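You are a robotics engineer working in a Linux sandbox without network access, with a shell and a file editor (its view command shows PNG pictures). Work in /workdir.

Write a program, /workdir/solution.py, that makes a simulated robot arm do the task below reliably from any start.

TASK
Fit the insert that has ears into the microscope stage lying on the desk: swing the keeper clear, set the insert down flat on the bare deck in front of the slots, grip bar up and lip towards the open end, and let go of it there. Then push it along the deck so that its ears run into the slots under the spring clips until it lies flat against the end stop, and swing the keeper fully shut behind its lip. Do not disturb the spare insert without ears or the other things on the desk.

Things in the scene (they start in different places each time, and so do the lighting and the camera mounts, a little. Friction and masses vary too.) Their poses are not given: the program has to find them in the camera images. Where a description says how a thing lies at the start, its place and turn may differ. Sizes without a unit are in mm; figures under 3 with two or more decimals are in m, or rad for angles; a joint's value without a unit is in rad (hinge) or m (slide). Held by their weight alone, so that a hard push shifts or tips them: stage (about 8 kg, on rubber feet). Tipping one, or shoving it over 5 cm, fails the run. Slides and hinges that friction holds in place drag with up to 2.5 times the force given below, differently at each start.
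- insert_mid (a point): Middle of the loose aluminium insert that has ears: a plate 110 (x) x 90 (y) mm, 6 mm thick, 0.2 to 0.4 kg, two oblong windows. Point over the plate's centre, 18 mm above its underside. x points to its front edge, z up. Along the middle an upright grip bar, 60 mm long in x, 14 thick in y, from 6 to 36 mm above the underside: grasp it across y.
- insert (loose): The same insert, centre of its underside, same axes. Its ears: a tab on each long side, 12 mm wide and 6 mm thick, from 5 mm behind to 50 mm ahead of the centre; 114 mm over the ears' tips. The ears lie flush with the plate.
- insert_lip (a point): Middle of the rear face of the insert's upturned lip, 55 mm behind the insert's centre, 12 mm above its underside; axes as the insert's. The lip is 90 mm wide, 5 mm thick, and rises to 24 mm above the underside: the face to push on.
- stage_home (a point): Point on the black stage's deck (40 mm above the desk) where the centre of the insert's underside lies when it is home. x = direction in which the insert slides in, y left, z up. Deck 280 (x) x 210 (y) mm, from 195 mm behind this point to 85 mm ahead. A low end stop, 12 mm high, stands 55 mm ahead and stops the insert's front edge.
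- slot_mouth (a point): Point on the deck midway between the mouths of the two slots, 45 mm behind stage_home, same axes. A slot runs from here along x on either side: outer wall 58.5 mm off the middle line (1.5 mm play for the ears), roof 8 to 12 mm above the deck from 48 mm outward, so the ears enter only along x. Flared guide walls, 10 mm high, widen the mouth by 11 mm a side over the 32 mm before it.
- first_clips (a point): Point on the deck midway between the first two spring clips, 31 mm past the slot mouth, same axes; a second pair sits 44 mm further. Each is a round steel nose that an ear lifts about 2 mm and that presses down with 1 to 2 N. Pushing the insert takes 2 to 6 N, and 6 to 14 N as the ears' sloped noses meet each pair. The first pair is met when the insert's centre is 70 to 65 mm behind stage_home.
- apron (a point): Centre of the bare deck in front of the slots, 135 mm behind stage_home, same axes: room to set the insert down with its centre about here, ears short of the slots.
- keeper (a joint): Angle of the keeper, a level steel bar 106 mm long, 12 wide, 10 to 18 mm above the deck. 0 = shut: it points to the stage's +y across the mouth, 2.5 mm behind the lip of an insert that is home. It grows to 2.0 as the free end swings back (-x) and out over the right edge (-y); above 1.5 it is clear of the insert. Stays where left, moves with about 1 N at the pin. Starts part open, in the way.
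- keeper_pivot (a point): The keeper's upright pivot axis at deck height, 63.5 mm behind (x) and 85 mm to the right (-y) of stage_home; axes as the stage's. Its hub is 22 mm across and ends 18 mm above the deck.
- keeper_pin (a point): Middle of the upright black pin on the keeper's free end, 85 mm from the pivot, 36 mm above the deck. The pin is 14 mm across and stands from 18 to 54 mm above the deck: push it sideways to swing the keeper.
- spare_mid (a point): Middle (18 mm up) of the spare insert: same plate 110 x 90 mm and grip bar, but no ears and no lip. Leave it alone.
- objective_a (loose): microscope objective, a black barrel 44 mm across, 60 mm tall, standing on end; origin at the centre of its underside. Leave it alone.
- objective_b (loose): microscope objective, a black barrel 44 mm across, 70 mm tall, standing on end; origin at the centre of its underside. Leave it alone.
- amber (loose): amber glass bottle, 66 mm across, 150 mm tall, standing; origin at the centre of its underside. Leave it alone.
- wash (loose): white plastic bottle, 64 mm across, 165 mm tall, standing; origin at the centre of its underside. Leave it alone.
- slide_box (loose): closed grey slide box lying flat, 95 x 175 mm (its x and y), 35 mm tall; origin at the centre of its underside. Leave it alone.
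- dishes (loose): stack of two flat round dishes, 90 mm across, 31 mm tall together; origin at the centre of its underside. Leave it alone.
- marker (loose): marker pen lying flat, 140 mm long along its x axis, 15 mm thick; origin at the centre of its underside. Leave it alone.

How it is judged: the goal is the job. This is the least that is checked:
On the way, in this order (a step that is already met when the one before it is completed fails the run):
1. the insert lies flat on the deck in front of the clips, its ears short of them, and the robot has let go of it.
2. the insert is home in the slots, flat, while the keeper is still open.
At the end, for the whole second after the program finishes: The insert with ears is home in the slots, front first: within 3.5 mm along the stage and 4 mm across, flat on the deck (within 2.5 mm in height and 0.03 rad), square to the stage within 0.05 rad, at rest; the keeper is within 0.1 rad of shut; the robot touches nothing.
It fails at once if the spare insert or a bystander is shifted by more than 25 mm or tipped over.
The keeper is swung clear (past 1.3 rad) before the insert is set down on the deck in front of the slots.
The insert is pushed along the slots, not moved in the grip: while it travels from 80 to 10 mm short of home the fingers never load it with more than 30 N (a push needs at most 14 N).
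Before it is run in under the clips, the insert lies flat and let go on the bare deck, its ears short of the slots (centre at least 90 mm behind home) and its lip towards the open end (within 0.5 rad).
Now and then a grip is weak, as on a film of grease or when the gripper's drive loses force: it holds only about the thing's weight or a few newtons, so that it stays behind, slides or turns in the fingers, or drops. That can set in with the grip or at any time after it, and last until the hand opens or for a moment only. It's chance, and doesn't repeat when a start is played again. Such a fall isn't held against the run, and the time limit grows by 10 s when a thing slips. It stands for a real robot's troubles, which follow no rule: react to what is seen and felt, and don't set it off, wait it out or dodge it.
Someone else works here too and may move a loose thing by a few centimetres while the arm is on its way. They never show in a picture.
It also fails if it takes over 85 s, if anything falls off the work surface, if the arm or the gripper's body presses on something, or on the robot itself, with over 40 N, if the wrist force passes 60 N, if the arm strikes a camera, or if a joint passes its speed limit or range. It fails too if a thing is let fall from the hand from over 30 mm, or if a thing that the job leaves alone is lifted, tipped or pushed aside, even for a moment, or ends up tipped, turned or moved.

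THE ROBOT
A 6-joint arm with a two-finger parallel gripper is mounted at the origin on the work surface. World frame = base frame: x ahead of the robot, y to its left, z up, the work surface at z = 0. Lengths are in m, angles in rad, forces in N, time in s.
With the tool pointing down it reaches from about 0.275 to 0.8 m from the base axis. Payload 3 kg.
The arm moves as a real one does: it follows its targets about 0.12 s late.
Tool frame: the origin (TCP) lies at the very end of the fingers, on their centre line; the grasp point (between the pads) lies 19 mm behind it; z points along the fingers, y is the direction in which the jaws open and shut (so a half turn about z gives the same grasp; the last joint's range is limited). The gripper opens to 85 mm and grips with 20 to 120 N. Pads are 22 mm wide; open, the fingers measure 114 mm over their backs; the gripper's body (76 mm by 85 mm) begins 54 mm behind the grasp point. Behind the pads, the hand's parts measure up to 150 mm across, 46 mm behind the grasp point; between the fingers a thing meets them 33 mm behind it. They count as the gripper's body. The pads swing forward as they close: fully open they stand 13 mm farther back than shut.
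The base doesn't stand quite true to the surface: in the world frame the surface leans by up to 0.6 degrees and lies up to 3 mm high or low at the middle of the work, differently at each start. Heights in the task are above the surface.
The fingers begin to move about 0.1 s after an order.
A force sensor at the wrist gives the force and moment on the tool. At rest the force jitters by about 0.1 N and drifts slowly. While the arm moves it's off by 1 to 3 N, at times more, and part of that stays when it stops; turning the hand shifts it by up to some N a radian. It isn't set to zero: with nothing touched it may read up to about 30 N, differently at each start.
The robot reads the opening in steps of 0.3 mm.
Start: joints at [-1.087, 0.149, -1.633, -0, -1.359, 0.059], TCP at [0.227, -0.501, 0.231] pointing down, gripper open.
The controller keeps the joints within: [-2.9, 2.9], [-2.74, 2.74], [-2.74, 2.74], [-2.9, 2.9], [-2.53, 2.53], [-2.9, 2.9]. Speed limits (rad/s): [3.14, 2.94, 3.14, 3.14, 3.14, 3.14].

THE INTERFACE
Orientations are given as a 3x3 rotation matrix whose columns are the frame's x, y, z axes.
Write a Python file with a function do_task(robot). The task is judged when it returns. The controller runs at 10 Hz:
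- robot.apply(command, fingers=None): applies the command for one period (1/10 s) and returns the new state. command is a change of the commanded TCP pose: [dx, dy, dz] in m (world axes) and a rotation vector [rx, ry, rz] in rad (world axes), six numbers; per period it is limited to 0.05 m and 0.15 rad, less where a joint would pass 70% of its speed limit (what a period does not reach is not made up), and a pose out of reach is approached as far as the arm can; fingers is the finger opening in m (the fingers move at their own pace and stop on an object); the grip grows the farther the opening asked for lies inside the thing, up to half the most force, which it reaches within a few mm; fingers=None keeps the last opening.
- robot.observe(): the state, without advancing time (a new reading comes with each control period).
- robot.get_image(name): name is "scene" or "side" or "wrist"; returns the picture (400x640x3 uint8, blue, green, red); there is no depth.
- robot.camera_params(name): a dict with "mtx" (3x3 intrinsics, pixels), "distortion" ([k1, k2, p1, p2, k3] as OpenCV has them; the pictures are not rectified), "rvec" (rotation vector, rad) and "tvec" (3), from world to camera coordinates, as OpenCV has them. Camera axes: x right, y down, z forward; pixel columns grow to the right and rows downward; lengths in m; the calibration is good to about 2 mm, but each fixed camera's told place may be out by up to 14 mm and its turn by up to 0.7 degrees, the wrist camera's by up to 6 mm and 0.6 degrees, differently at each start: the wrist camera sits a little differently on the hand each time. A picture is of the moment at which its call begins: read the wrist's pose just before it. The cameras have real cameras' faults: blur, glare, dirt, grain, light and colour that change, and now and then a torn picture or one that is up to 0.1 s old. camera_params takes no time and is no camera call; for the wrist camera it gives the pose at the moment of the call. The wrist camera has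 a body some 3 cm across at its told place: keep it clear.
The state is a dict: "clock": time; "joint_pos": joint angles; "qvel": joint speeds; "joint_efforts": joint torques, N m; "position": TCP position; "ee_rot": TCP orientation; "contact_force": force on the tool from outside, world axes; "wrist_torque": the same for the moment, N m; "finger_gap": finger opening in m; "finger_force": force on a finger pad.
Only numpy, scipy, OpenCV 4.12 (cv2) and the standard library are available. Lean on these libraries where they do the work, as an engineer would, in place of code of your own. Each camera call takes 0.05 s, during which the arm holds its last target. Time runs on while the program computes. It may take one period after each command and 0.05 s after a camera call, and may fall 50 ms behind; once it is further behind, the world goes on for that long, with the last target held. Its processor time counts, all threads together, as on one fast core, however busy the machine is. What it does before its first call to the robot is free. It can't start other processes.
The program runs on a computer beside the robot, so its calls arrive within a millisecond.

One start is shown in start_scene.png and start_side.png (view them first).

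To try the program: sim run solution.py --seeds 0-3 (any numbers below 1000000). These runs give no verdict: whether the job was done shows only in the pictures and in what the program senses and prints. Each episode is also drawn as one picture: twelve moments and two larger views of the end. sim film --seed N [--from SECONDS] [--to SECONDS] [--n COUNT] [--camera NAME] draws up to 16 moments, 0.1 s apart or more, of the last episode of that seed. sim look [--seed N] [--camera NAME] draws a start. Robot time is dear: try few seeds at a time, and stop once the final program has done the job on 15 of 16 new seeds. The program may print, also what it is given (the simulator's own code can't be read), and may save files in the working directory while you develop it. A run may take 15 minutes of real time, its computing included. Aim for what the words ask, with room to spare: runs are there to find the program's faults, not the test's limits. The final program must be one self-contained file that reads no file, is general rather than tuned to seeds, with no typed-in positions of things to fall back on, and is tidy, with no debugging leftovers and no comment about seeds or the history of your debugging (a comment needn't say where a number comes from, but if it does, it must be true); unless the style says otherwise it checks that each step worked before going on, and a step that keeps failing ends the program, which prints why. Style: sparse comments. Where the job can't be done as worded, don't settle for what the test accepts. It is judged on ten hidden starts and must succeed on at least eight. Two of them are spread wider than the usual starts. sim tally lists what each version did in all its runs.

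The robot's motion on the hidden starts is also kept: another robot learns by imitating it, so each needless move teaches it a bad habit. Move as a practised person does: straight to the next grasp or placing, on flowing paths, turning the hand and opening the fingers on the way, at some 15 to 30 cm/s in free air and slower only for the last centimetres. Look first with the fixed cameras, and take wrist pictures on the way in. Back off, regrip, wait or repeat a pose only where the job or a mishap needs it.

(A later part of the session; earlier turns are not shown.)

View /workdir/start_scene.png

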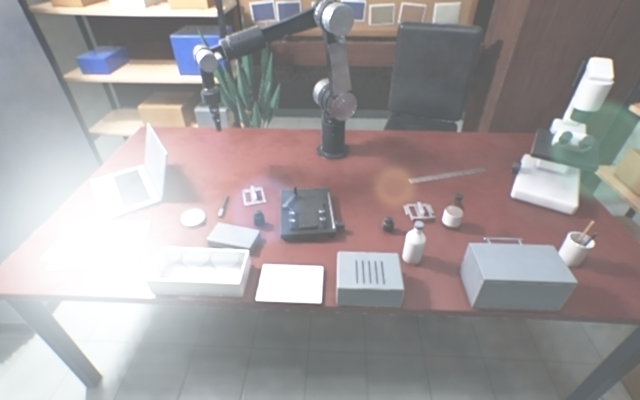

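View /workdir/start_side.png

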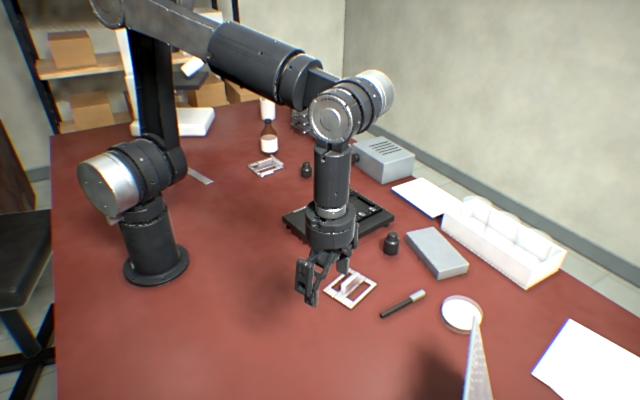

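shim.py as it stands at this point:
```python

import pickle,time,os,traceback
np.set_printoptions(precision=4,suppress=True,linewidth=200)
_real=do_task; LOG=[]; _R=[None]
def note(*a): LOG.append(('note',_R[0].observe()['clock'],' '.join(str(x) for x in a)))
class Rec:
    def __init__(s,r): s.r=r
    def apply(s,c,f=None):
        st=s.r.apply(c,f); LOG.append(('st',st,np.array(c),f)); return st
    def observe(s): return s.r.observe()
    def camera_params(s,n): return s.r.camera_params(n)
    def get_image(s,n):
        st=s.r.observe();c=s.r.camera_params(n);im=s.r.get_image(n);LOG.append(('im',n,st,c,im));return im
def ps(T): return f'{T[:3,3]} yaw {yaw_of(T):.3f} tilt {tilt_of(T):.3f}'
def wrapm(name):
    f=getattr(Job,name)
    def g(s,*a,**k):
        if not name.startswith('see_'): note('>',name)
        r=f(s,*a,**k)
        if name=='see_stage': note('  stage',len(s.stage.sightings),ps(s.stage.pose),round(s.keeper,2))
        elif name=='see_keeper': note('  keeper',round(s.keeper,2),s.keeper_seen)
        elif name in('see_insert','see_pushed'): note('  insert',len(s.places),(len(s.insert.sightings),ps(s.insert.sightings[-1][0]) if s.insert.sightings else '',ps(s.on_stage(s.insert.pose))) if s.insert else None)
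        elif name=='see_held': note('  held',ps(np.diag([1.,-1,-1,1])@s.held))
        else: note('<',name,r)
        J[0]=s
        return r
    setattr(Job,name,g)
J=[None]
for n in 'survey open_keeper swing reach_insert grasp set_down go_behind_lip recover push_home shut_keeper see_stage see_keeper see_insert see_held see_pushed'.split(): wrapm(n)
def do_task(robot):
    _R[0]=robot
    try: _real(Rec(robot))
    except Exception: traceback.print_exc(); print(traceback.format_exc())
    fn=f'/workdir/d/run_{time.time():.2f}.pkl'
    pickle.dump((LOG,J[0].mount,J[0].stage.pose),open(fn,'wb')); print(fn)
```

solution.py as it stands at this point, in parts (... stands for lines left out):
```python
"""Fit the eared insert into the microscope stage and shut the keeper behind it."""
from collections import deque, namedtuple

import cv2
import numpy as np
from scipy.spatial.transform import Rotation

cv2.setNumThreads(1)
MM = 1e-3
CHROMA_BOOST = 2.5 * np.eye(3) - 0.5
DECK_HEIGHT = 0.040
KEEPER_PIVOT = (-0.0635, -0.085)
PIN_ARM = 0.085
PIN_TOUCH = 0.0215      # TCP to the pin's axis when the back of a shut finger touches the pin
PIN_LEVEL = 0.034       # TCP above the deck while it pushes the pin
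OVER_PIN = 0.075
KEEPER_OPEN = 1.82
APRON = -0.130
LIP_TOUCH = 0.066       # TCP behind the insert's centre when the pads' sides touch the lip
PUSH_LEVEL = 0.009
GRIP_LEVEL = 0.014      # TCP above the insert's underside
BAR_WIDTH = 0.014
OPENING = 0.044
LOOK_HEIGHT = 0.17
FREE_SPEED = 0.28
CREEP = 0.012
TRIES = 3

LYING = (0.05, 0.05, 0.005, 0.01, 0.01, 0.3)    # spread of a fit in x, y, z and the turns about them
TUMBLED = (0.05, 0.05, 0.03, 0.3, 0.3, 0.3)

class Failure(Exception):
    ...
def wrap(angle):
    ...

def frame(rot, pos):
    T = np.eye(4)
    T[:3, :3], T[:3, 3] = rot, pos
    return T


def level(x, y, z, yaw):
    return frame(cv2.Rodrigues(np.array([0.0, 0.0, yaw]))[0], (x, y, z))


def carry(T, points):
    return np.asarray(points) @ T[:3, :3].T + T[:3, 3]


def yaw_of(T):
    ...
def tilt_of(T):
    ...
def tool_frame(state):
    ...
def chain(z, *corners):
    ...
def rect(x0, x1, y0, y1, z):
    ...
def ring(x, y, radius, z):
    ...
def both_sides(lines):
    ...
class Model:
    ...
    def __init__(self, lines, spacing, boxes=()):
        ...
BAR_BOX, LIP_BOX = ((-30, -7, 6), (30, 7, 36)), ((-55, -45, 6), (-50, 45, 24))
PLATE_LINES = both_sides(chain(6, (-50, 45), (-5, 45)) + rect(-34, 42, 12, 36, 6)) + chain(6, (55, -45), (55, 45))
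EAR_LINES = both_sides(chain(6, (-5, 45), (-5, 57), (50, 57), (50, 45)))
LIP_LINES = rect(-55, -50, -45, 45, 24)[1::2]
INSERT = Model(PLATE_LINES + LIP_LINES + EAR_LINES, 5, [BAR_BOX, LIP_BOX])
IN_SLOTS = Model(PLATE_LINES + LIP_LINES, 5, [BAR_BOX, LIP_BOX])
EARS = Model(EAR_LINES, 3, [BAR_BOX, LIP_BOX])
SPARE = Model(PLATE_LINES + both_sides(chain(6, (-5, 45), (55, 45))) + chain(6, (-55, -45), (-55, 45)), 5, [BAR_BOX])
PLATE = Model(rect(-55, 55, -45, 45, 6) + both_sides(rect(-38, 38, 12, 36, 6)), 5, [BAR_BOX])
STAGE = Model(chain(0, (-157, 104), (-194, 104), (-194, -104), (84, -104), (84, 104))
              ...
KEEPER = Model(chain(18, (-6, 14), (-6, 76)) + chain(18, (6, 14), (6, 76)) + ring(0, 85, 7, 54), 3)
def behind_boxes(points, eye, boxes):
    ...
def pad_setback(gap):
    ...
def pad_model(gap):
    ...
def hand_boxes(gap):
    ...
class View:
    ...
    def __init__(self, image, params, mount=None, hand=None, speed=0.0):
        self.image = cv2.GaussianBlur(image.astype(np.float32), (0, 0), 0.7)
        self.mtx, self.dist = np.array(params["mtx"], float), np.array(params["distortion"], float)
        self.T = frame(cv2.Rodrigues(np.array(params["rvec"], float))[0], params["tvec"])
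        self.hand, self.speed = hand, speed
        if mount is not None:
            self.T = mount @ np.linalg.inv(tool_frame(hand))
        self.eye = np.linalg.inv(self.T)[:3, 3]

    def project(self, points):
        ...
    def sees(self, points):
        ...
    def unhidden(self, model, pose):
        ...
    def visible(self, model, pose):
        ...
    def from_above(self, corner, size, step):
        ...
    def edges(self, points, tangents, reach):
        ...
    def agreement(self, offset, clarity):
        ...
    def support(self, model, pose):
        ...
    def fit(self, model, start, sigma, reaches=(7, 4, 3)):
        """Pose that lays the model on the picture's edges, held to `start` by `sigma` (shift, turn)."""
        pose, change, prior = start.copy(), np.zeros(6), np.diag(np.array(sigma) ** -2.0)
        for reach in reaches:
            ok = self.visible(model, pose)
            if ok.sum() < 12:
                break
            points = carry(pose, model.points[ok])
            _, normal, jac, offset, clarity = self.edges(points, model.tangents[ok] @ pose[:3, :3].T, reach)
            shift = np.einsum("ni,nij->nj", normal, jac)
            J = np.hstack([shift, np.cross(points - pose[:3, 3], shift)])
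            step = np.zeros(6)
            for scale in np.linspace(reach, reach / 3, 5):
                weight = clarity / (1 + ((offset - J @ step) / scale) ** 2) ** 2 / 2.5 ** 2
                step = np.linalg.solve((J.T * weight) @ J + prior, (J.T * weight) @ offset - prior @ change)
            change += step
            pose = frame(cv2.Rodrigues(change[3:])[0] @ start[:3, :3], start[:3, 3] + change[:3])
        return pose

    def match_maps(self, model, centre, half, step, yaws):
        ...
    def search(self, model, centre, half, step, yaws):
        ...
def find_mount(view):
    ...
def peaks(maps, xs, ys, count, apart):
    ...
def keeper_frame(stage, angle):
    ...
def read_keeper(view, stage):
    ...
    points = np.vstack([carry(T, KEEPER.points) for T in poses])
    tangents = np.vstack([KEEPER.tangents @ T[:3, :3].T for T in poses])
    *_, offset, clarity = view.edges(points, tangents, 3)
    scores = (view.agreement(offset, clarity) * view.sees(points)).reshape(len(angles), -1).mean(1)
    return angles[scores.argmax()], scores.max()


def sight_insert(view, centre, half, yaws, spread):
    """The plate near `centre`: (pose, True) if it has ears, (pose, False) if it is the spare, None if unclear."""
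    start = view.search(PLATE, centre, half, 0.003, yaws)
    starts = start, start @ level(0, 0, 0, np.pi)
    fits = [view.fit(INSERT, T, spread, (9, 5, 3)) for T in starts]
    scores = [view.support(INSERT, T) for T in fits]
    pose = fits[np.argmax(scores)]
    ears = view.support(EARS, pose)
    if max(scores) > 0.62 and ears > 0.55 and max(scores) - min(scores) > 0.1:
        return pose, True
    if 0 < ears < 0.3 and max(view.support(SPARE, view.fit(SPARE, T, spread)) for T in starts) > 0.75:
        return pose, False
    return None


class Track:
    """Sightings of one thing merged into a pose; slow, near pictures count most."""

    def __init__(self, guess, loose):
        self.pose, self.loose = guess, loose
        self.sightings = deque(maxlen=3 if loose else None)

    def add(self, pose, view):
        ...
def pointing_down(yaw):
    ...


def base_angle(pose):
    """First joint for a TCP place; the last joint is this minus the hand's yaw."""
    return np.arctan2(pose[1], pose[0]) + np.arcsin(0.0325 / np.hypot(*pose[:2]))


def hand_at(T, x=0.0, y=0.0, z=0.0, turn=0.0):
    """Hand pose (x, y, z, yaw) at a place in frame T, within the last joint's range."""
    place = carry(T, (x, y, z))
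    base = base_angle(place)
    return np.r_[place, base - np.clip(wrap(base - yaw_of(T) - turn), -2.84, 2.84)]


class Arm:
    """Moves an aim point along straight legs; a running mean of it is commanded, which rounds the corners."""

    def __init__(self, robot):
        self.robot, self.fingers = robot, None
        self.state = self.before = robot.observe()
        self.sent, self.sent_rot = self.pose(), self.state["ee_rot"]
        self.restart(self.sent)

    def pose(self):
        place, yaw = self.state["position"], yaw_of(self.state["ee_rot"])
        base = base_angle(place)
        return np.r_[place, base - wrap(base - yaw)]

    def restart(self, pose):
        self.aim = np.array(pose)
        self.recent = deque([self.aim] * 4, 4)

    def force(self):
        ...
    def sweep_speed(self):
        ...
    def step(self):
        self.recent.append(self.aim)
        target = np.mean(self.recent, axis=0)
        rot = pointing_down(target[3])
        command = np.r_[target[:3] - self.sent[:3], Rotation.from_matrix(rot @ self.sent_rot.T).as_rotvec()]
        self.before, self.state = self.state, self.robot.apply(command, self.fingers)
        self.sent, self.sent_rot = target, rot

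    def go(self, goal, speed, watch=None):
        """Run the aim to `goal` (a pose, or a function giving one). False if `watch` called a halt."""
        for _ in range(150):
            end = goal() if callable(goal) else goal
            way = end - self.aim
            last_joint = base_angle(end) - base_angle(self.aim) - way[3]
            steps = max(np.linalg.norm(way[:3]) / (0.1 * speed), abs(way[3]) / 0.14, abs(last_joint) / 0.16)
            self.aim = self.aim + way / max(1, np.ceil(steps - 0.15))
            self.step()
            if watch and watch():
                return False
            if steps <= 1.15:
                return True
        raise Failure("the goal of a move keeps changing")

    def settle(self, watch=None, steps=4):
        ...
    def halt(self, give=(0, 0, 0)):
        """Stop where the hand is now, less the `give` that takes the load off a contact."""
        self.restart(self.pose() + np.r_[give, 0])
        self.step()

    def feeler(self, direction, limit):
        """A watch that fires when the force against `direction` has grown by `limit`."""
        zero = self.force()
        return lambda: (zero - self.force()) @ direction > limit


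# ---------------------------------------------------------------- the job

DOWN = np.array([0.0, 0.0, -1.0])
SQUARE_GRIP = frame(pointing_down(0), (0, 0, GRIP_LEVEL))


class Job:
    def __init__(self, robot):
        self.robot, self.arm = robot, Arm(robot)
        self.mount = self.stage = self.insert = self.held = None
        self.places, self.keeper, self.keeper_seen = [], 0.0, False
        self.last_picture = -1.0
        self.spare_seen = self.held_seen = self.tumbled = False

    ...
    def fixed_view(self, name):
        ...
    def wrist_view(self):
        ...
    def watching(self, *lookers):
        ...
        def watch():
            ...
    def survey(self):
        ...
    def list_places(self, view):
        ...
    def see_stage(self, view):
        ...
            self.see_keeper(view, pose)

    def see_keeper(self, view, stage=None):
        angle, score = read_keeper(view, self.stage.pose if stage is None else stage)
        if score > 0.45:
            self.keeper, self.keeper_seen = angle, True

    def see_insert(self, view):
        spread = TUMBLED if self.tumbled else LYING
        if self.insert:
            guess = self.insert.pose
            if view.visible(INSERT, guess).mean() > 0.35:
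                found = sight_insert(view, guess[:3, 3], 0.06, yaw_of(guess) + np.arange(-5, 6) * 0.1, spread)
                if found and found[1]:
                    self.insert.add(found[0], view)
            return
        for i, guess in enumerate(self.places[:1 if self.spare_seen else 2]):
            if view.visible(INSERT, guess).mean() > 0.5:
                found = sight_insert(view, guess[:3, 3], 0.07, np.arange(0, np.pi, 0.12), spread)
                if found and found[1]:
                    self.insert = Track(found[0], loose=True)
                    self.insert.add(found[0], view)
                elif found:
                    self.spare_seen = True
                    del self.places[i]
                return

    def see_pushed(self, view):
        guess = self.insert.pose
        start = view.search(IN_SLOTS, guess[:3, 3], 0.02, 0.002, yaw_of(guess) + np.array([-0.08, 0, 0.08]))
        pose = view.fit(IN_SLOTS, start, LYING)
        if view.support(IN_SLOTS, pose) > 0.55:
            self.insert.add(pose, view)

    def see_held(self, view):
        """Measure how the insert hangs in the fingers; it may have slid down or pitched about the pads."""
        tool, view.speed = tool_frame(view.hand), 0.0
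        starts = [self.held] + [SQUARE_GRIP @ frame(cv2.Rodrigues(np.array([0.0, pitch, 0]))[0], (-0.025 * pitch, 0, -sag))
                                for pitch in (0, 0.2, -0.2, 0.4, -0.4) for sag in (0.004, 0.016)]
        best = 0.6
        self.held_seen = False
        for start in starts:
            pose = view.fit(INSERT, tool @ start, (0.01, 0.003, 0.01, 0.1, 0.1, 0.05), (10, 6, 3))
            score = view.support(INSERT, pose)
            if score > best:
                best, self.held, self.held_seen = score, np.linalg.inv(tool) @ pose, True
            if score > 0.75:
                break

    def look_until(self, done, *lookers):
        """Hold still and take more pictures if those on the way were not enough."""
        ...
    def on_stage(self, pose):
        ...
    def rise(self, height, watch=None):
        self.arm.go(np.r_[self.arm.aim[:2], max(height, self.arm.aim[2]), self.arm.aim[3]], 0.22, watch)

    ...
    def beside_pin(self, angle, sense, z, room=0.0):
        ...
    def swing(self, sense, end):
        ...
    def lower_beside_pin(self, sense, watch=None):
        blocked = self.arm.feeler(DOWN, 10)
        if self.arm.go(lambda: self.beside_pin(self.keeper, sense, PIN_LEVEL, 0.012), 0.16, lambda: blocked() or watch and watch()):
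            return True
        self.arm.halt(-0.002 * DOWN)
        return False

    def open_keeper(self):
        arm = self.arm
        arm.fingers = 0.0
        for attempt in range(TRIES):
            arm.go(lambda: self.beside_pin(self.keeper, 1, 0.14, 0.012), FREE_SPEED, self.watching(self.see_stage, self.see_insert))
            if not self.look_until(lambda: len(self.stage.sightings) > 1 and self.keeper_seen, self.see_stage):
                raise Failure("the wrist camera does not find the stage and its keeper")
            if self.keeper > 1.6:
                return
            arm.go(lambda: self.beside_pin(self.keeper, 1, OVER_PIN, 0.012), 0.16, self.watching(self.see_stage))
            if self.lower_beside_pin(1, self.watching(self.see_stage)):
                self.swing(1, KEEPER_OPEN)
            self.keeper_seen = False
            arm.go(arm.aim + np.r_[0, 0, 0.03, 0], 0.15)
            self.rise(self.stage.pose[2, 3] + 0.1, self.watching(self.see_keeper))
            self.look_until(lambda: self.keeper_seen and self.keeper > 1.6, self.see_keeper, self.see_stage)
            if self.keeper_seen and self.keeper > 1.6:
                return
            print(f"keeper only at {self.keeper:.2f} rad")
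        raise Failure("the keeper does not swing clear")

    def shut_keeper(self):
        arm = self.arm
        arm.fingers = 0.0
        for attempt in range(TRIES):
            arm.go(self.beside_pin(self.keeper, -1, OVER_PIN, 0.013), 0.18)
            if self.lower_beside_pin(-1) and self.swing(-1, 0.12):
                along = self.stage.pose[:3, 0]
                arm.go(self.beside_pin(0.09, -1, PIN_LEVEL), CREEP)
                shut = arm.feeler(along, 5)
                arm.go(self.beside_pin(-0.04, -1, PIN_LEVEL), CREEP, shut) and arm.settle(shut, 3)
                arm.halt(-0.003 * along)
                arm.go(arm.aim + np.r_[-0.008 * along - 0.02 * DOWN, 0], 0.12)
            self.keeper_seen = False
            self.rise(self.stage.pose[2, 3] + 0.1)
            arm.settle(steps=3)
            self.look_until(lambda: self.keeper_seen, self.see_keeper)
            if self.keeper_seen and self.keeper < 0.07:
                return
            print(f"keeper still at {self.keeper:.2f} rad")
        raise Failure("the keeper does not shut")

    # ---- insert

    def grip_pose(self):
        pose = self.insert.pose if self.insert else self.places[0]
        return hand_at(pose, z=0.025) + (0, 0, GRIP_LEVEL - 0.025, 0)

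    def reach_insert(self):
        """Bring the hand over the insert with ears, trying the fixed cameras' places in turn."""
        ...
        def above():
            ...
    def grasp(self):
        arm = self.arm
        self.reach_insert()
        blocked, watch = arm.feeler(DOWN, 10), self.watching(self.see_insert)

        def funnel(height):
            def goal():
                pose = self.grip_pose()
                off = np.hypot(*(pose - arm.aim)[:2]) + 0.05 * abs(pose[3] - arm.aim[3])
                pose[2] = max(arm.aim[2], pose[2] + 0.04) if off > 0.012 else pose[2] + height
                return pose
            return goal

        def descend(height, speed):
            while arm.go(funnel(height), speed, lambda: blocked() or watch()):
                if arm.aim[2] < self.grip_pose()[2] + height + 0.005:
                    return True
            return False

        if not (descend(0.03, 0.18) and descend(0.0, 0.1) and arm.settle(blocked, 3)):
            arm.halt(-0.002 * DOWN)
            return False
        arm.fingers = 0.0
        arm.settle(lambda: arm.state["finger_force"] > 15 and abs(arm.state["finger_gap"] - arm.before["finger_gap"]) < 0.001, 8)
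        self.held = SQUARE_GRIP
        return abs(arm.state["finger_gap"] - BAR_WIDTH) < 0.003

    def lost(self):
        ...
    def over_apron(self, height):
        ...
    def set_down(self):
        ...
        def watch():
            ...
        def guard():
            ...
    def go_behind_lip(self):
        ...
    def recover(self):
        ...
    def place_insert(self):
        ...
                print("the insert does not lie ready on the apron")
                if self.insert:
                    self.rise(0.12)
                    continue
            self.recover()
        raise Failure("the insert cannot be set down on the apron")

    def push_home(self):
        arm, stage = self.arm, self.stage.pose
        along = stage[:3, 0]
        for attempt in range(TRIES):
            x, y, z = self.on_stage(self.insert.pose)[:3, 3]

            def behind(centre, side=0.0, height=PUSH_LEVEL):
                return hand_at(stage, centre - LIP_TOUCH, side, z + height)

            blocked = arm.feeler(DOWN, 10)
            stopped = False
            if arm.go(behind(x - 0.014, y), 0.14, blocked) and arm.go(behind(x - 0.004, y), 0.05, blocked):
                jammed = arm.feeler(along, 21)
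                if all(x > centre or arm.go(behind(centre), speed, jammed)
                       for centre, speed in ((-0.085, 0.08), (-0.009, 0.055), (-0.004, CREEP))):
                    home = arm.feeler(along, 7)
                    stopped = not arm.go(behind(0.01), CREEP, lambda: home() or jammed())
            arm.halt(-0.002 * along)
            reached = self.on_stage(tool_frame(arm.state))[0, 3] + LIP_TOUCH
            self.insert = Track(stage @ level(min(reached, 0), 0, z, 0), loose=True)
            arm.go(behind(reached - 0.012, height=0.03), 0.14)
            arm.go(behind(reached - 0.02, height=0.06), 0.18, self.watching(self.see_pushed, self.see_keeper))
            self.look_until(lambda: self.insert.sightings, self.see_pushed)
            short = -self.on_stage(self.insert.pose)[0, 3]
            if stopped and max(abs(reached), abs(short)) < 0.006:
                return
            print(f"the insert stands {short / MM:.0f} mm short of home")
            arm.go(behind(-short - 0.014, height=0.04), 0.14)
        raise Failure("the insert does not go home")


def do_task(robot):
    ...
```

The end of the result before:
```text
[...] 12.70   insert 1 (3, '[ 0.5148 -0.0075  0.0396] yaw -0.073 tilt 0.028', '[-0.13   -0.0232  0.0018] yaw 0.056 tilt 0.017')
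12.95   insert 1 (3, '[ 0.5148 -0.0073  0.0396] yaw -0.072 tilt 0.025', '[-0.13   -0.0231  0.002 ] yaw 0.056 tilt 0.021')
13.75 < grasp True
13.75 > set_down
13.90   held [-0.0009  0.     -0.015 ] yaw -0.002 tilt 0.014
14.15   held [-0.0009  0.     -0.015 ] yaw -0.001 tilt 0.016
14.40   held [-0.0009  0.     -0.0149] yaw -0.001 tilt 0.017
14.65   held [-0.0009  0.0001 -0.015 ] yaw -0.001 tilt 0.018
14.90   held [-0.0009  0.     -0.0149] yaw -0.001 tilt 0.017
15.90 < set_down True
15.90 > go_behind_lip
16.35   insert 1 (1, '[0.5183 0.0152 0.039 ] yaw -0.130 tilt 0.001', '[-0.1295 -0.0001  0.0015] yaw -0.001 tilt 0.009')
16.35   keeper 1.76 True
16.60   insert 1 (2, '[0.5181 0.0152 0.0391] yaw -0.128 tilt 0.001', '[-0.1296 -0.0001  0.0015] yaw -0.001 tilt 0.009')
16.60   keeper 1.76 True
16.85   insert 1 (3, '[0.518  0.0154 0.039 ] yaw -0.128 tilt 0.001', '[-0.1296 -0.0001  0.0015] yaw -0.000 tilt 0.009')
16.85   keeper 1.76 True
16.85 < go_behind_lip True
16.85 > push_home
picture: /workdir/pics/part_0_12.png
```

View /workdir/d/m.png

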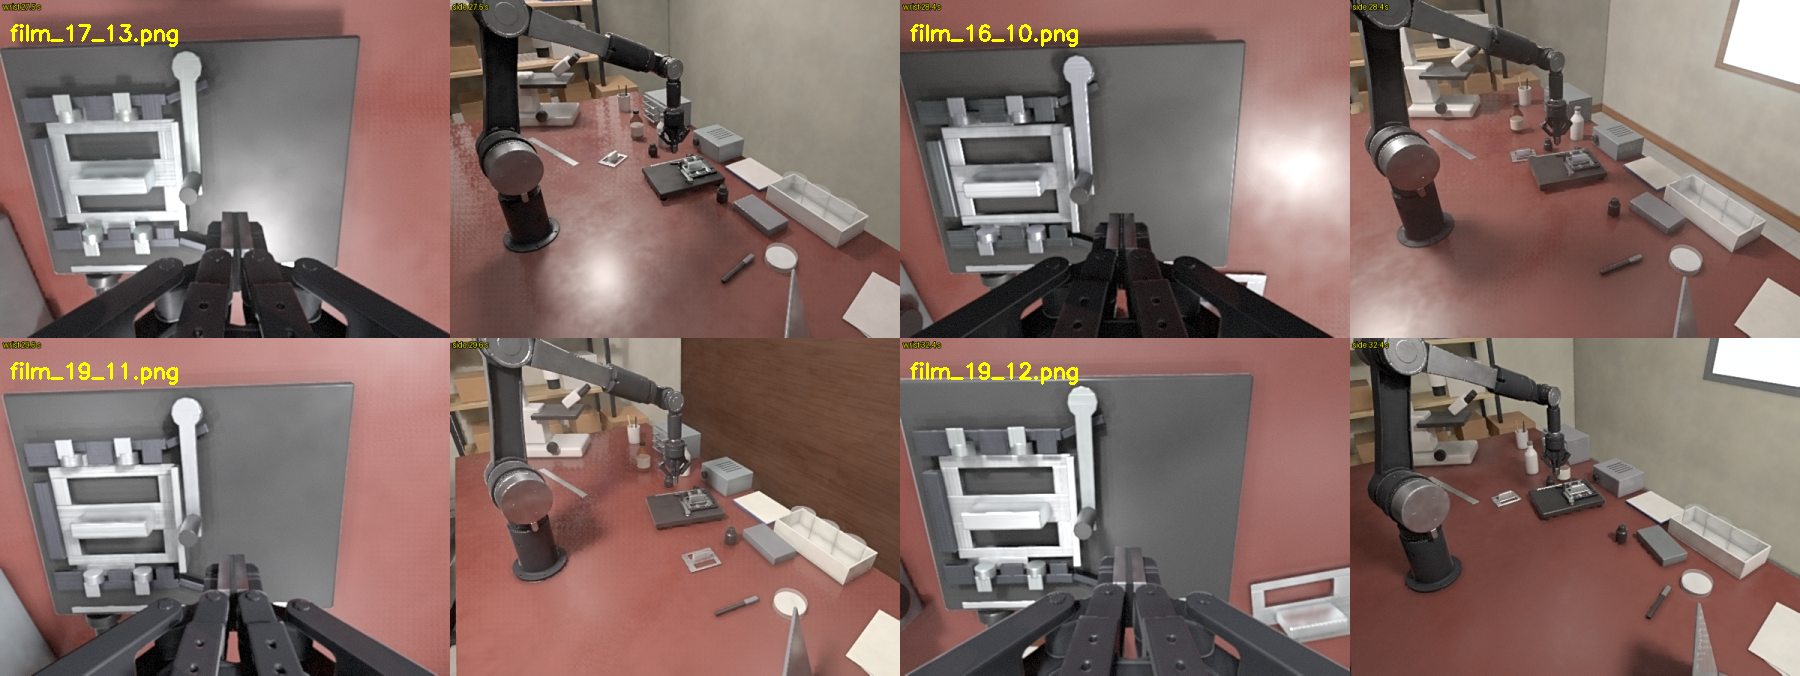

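```bash
cd /workdir; cp solution.py v1.py; python3 - <<'E'
s=open('solution.py').read()
def rep(a,b):
    global s
    assert s.count(a)==1,a
    s=s.replace(a,b)
def span(a,b,new):
    global s
    i=s.index(a);j=s.index(b,i); s=s[:i]+new+s[j:]
rep('''def level(x, y, z, yaw):
    return frame(cv2.Rodrigues(np.array([0.0, 0.0, yaw]))[0], (x, y, z))
''','''def turned(*rotation_vector):
    return cv2.Rodrigues(np.array(rotation_vector, float))[0]


def level(x, y, z, yaw):
    return frame(turned(0, 0, yaw), (x, y, z))
''')
rep('cv2.Rodrigues(np.array(params["rvec"], float))[0]','turned(*params["rvec"])')
rep('cv2.Rodrigues(change[3:])[0]','turned(*change[3:])')
rep('cv2.Rodrigues(np.array([0.0, pitch, 0]))[0]','turned(0, pitch, 0)')
rep("from collections import deque, namedtuple","from collections import deque")
span("def sight_insert","class Track",'''def identify(view, starts, spread):
    """The plate near one of `starts`: (pose, True) if it has ears, (pose, False) if it is the spare, None if unclear."""
    ways = [[T @ level(0, 0, 0, turn) for T in starts] for turn in (0, np.pi)]
    fits = [[view.fit(INSERT, T, spread, (9, 5, 3)) for T in way] for way in ways]
    scores = np.array([[view.support(INSERT, T) for T in way] for way in fits])
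    way, i = np.unravel_index(scores.argmax(), scores.shape)
    pose = fits[way][i]
    ears = view.support(EARS, pose)
    if scores[way, i] > max(0.62, scores[1 - way].max() + 0.1) and ears > 0.55:
        return pose, True
    if 0 < ears < 0.3 and max(view.support(SPARE, view.fit(SPARE, way[i], spread)) for way in ways) > 0.75:
        return pose, False
    return None


''')
span("def hand_at","class Arm",'''def hand_at(T, x=0.0, y=0.0, z=0.0, turn=0.0):
    """Hand pose (x, y, z, yaw, lean about x and y) at a place in frame T, within the last joint's range.

    The hand leans with the frame only if that is clearly tilted."""
    tilt = tilt_of(T)
    lean = np.array([-T[1, 2], T[0, 2]]) * tilt / np.sin(tilt) if tilt > 0.1 else np.zeros(2)
    place, yaw = carry(T, (x, y, z)), yaw_of(turned(*lean, 0).T @ T[:3, :3]) + turn
    base = base_angle(place)
    return np.r_[place, base - np.clip(wrap(base - yaw), -2.84, 2.84), lean]


def shifted(pose, offset):
    return pose + np.r_[offset, 0, 0, 0]


''')
rep('''        self.sent, self.sent_rot = self.pose(), self.state["ee_rot"]
''','''        self.sent, self.sent_rot = self.pose((0, 0)), self.state["ee_rot"]
''')
rep('''    def pose(self):
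        place, yaw = self.state["position"], yaw_of(self.state["ee_rot"])
        base = base_angle(place)
        return np.r_[place, base - wrap(base - yaw)]''','''    def pose(self, lean):
        place, yaw = self.state["position"], yaw_of(turned(*lean, 0).T @ self.state["ee_rot"])
        base = base_angle(place)
        return np.r_[place, base - wrap(base - yaw), lean]''')
rep("rot = pointing_down(target[3])","rot = turned(*target[4:], 0) @ pointing_down(target[3])")
rep("abs(way[3]) / 0.14, abs(last_joint) / 0.16)","np.linalg.norm(way[3:] * (1, 2, 2)) / 0.128, abs(last_joint) / 0.16)")
rep("self.restart(self.pose() + np.r_[give, 0])","self.restart(shifted(self.pose(self.sent[4:]), give))")
rep("self.mount = self.stage = self.insert = self.held = None","self.mount = self.stage = self.insert = self.held = self.first_held = None")
span("    def see_insert","    def see_pushed",'''    def see_insert(self, view):
        spread = TUMBLED if self.tumbled else LYING
        if self.insert:
            start = self.insert.pose
            if view.visible(INSERT, start).mean() > 0.35:
                if tilt_of(start) < 0.1:
                    start = view.search(PLATE, start[:3, 3], 0.06, 0.003, yaw_of(start) + np.arange(-5, 6) * 0.1)
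                found = identify(view, [start], spread)
                if found and found[1]:
                    self.insert.add(found[0], view)
            return
        for i, guess in enumerate(self.places[:1 if self.spare_seen else 2]):
            if view.visible(INSERT, guess).mean() > 0.5:
                found = identify(view, self.starts_near(view, guess), spread)
                if found and found[1]:
                    self.insert = Track(found[0], loose=True)
                    self.insert.add(found[0], view)
                elif found and not self.tumbled:
                    self.spare_seen = True
                    del self.places[i]
                return

    def starts_near(self, view, guess):
        """Rough poses of a plate near `guess`; after a fall it may lie on the desk, on the deck or across the edge."""
        yaws = np.arange(0, np.pi, 0.12)
        if not self.tumbled:
            return [view.search(PLATE, guess[:3, 3], 0.07, 0.003, yaws)]
        starts = [view.search(PLATE, (*guess[:2, 3], self.stage.pose[2, 3] - drop), 0.1, 0.004, yaws) for drop in (0.04, 0, 0.015)]
        return starts + [starts[-1] @ frame(turned(0.35 * np.cos(a), 0.35 * np.sin(a), 0), 0) for a in np.arange(8) * np.pi / 4]

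''')
rep('''            if score > 0.75:
                break
''','''            if score > 0.75:
                break
        if self.held_seen and self.first_held is None:
            self.first_held = self.held
''')
rep("self.arm.go(np.r_[self.arm.aim[:2], max(height, self.arm.aim[2]), self.arm.aim[3]], 0.22, watch)","return self.arm.go(shifted(self.arm.aim, UP * max(0, height - self.arm.aim[2])), 0.22, watch)")
rep("DOWN = np.array([0.0, 0.0, -1.0])\n","UP = np.array([0.0, 0.0, 1.0])\n")
s=s.replace("feeler(DOWN","feeler(-UP").replace("-0.002 * DOWN","0.002 * UP")
rep("arm.aim + np.r_[0, 0, 0.03, 0]","shifted(arm.aim, 0.03 * UP)")
rep("arm.aim + np.r_[-0.008 * along - 0.02 * DOWN, 0]","shifted(arm.aim, 0.02 * UP - 0.008 * along)")
rep('''                arm.go(self.beside_pin(-0.04, -1, PIN_LEVEL), CREEP, shut) and arm.settle(shut, 3)
''','''                arm.go(self.beside_pin(-0.07, -1, PIN_LEVEL), CREEP, shut)
''')
span("    def grip_pose","    def push_home",'''    def grip_pose(self, height=0.0):
        return hand_at(self.insert.pose, z=GRIP_LEVEL + height)

    def off_grip(self):
        """How far the aim is beside and above the grip, along the insert's own axes."""
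        x, y, z = carry(np.linalg.inv(self.insert.pose), self.arm.aim[:3])
        return np.hypot(x, y) + 0.05 * np.abs(self.grip_pose() - self.arm.aim)[3:].max(), z - GRIP_LEVEL

    def above_insert(self):
        if self.insert:
            beside, above = self.off_grip()
            return self.grip_pose(max(0.12, above - 0.03) if beside > 0.03 else above)
        if self.places:
            return hand_at(self.places[0], z=LOOK_HEIGHT - self.places[0][2, 3])
        return self.arm.aim

    def reach_insert(self):
        """Bring the hand over the insert with ears, trying the likely places in turn."""
        arm, cameras = self.arm, ["side", "scene"]
        arm.fingers = OPENING
        while True:
            arm.go(self.above_insert, FREE_SPEED, self.watching(self.see_insert))
            if self.insert and self.off_grip()[0] < 0.04:
                return
            count = len(self.places)
            if not self.look_until(lambda: self.insert or len(self.places) < count, self.see_insert):
                del self.places[:1]
            if not (self.insert or self.places):
                if not cameras:
                    raise Failure("the insert with ears is not to be found lying grip bar up")
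                self.list_places(self.fixed_view(cameras.pop(0)))

    def grasp(self):
        arm = self.arm
        self.reach_insert()
        blocked, watch = arm.feeler(-UP, 10), self.watching(self.see_insert)

        def descend(height, speed):
            def goal():
                beside, above = self.off_grip()
                return self.grip_pose(max(above, 0.04) if beside > 0.012 else height)

            for _ in range(10):
                if not arm.go(goal, speed, lambda: blocked() or watch()):
                    break
                if self.off_grip()[1] < height + 0.005:
                    return True
            return False

        self.held, self.first_held = SQUARE_GRIP, None
        if not (descend(0.03, 0.18) and descend(0.0, 0.1) and arm.settle(blocked, 3)):
            arm.halt(0.002 * UP)
            return False
        for attempt in range(2):
            if attempt:
                print("the grip is weak")
                self.release()
            arm.fingers = 0.0
            if not arm.settle(lambda: arm.state["finger_force"] > FIRM or self.lost(), 6):
                break
        return abs(arm.state["finger_gap"] - BAR_WIDTH) < 0.004

    def release(self):
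        self.arm.fingers = OPENING
        self.arm.halt()
        self.arm.settle(lambda: self.arm.state["finger_gap"] > 0.025, 6)

    def lost(self):
        return self.arm.state["finger_gap"] < BAR_WIDTH - 0.004

    def slipping(self):
        moved = np.eye(4) if self.first_held is None else np.linalg.inv(self.first_held) @ self.held
        return self.arm.state["finger_force"] < FIRM or np.linalg.norm(moved[:3, 3]) > 0.005 or tilt_of(moved) > 0.12

    def over(self, spot, height):
        """Hand pose that holds the insert square over `spot`, its lowest corner `height` above it."""
        upright = np.diag([1.0, -1, -1, 1]) @ self.held
        hang = -carry(upright, [(x, y, 0) for x in (-0.055, 0.055) for y in (-0.045, 0.045)])[:, 2].min()
        return hand_at(spot, -upright[0, 3], -upright[1, 3], hang + height, -yaw_of(upright))

    def carry_to(self, spot, wary):
        """False if the insert is lost or, when `wary`, starts to slip while still over where it lay."""
        arm, look, start = self.arm, self.watching(self.see_held), self.arm.aim

        def watch():
            return self.lost() or look() or wary and np.hypot(*(arm.aim - start)[:2]) < 0.05 and self.slipping()

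        if np.hypot(*(self.over(spot, 0) - start)[:2]) < 0.03:
            lift, clear = start[2] + 0.025, 0.025
        else:
            lift, clear = max(spot[2, 3] + OVER_PIN, start[2] + 0.04), OVER_PIN
        return self.rise(lift, watch) and arm.go(lambda: self.over(spot, clear), FREE_SPEED, watch)

    def set_down(self, spot):
        """Lower the insert until it is felt to rest, and let go. False if it was lost first."""
        arm, look = self.arm, self.watching(self.see_held)
        struck = arm.feeler(-UP, 8)

        def lower(height, speed, stop):
            def goal():
                pose = self.over(spot, height)
                return shifted(pose, UP * min(0, arm.aim[2] - pose[2]))

            return arm.go(goal, speed, lambda: struck() or self.lost() or stop())

        legs = ((0.045, 0.16), (0.02, 0.16), (0.008, 0.06), (0.005, CREEP))
        if not all(lower(height, speed if self.held_seen or height > 0.04 else CREEP, look) for height, speed in legs):
            arm.halt()
            arm.settle(steps=1)
        if not (self.lost() or struck()):
            lower(-0.015, CREEP, arm.feeler(-UP, 2.2))
        if self.lost():
            return False
        if arm.state["position"][2] > self.over(spot, 0.028)[2]:
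            raise Failure("something lies where the insert is to be set down")
        self.release()
        self.insert = Track(tool_frame(arm.state) @ self.held, loose=True)
        return True

    def go_behind_lip(self):
        """Step back over the lip, and check on the way that the insert lies ready to be pushed."""
        arm = self.arm
        self.tumbled = tilt_of(self.insert.pose) > 0.1
        here = level(*self.insert.pose[:2, 3], arm.aim[2], yaw_of(self.insert.pose))
        self.insert.pose = level(*here[:2, 3], self.stage.pose[2, 3], yaw_of(here))
        arm.go(hand_at(here, -0.012, 0, 0.032), 0.16)
        arm.go(hand_at(here, -LIP_TOUCH - 0.014, 0, 0.032), 0.16, self.watching(self.see_insert, self.see_keeper))
        if not self.look_until(lambda: self.insert.sightings, self.see_insert):
            return False
        local = self.on_stage(self.insert.pose)
        return (-0.15 < local[0, 3] < -0.1 and abs(local[1, 3]) < 0.009 and abs(local[2, 3]) < 0.009
                and abs(yaw_of(local)) < 0.15 and tilt_of(local) < 0.06)

    def recover(self, last):
        """Open the hand and get ready to look for the insert around its `last` known pose."""
        self.arm.fingers = OPENING
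        self.arm.halt()
        self.keeper_seen = False
        self.rise(min(self.arm.aim[2] + 0.05, LOOK_HEIGHT), self.watching(self.see_keeper))
        if self.keeper_seen and self.keeper < 1.5:
            self.open_keeper()
        z = min(last[2, 3], self.stage.pose[2, 3])
        self.insert, self.places, self.tumbled = None, [level(*last[:2, 3], z, yaw_of(last))], True

    def place_insert(self):
        apron = self.stage.pose @ level(APRON, 0, 0, 0)
        for attempt in range(TRIES + 2):
            if not self.grasp():
                print("the grip bar is not between the fingers")
            elif self.carry_to(apron, wary=attempt < 2) and self.set_down(apron):
                if self.go_behind_lip():
                    return
                print("the insert does not lie ready on the apron")
            elif not self.lost() and self.set_down(self.insert.pose):
                print("the insert slipped in the fingers and was put back")
            else:
                print("the insert slipped out of the fingers")
                self.insert.pose = tool_frame(self.arm.before) @ self.held
            self.recover(self.insert.pose)
        raise Failure("the insert cannot be set down on the apron")

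''')
rep("LOOK_HEIGHT = 0.17\n","FIRM = 20.0             # pad force of a sound grip, at least\nLOOK_HEIGHT = 0.18\n")
open('solution.py','w').write(s)
s=open('shim.py').read().replace("set_down go_","carry_to set_down go_");open('shim.py','w').write(s)
E
mk(){ cat solution.py shim.py drop.py > $1; echo "COND=lambda p: $2" >> $1; }
mk dB.py "abs(p[1])<0.15 and p[2]>0.06"; mk dC.py "abs(p[1])<0.12 and p[2]>0.06"
cat solution.py shim.py - > dA.py <<'E'

_ap=Rec.apply; _n=[0]
def _apply(s,c,f=None):
    st=s.r.observe()
    if _n[0]==0 and st['finger_force']>30: _n[0]=1
    if _n[0]: _n[0]+=1
    if 5<=_n[0]<=40 and f==0: f=0.0139
    elif _n[0]>5: _n[0]=99
    return _ap(s,c,f)
Rec.apply=_apply
E
sim run dA.py --seeds 16 & sim run dB.py --seeds 14-15 & sim run dC.py --seeds 17 & wait
```

```text
seed 17: ran (28.11 s, 0.66 s of it while the program computed)
  peaks (forces smoothed over 0.04 s; joint_speed as a share of its limit): {'wrist_N': 19.32, 'joint_speed': 0.45}
  printed:
    forced drop at 10.2583 [-0.1562  0.1159  0.0867]
    the insert slipped out of the fingers
    insert home, keeper shut (0.02 rad)
    /workdir/d/run_1799226649.22.pkl
seed 17 drawn, picture: /workdir/pics/film_21_17.png
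1 run
seed 16: ran (32.89 s, 0.54 s of it while the program computed)
  peaks (forces smoothed over 0.04 s; joint_speed as a share of its limit): {'wrist_N': 17.98, 'joint_speed': 0.44}; upsets: ['insert was moved 20 mm at 1.2 s']
  printed:
    the insert slipped in the fingers and was put back
    insert home, keeper shut (0.00 rad)
    /workdir/d/run_1799226656.23.pkl
seed 16 drawn, picture: /workdir/pics/film_22_16.png
1 run
seed 14: stopped at 40.95 s: the program stopped with an error, or used up its computing time (40.95 s, 4.95 s of it while the program computed)
  peaks (forces smoothed over 0.04 s; joint_speed as a share of its limit): {'wrist_N': 23.51, 'joint_speed': 0.45}
  printed:
    Traceback (most recent call last):
      File "/workdir/dB.py", line 880, in do_task
        pickle.dump((LOG,J[0].mount,J[0].stage.pose),open(fn,'wb')); print(fn)
        ~~~~~~~~~~~^^^^^^^^^^^^^^^^^^^^^^^^^^^^^^^^^^^^^^^^^^^^^^^^
    OSError: [Errno 27] File too large
    forced drop at 12.9333 [-0.089   0.1385  0.0912]
    the insert slipped out of the fingers
    insert home, keeper shut (0.02 rad)
seed 15: ran (29.6 s, 0.55 s of it while the program computed)
  peaks (forces smoothed over 0.04 s; joint_speed as a share of its limit): {'wrist_N': 18.5, 'joint_speed': 0.45}
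  printed:
    forced drop at 10.9 [-0.3386  0.1476  0.0622]
    the insert slipped out of the fingers
    insert home, keeper shut (0.00 rad)
    /workdir/d/run_1799226651.89.pkl
seed 14 drawn, picture: /workdir/pics/film_23_14.png
seed 15 drawn, picture: /workdir/pics/film_23_15.png
2 run
```

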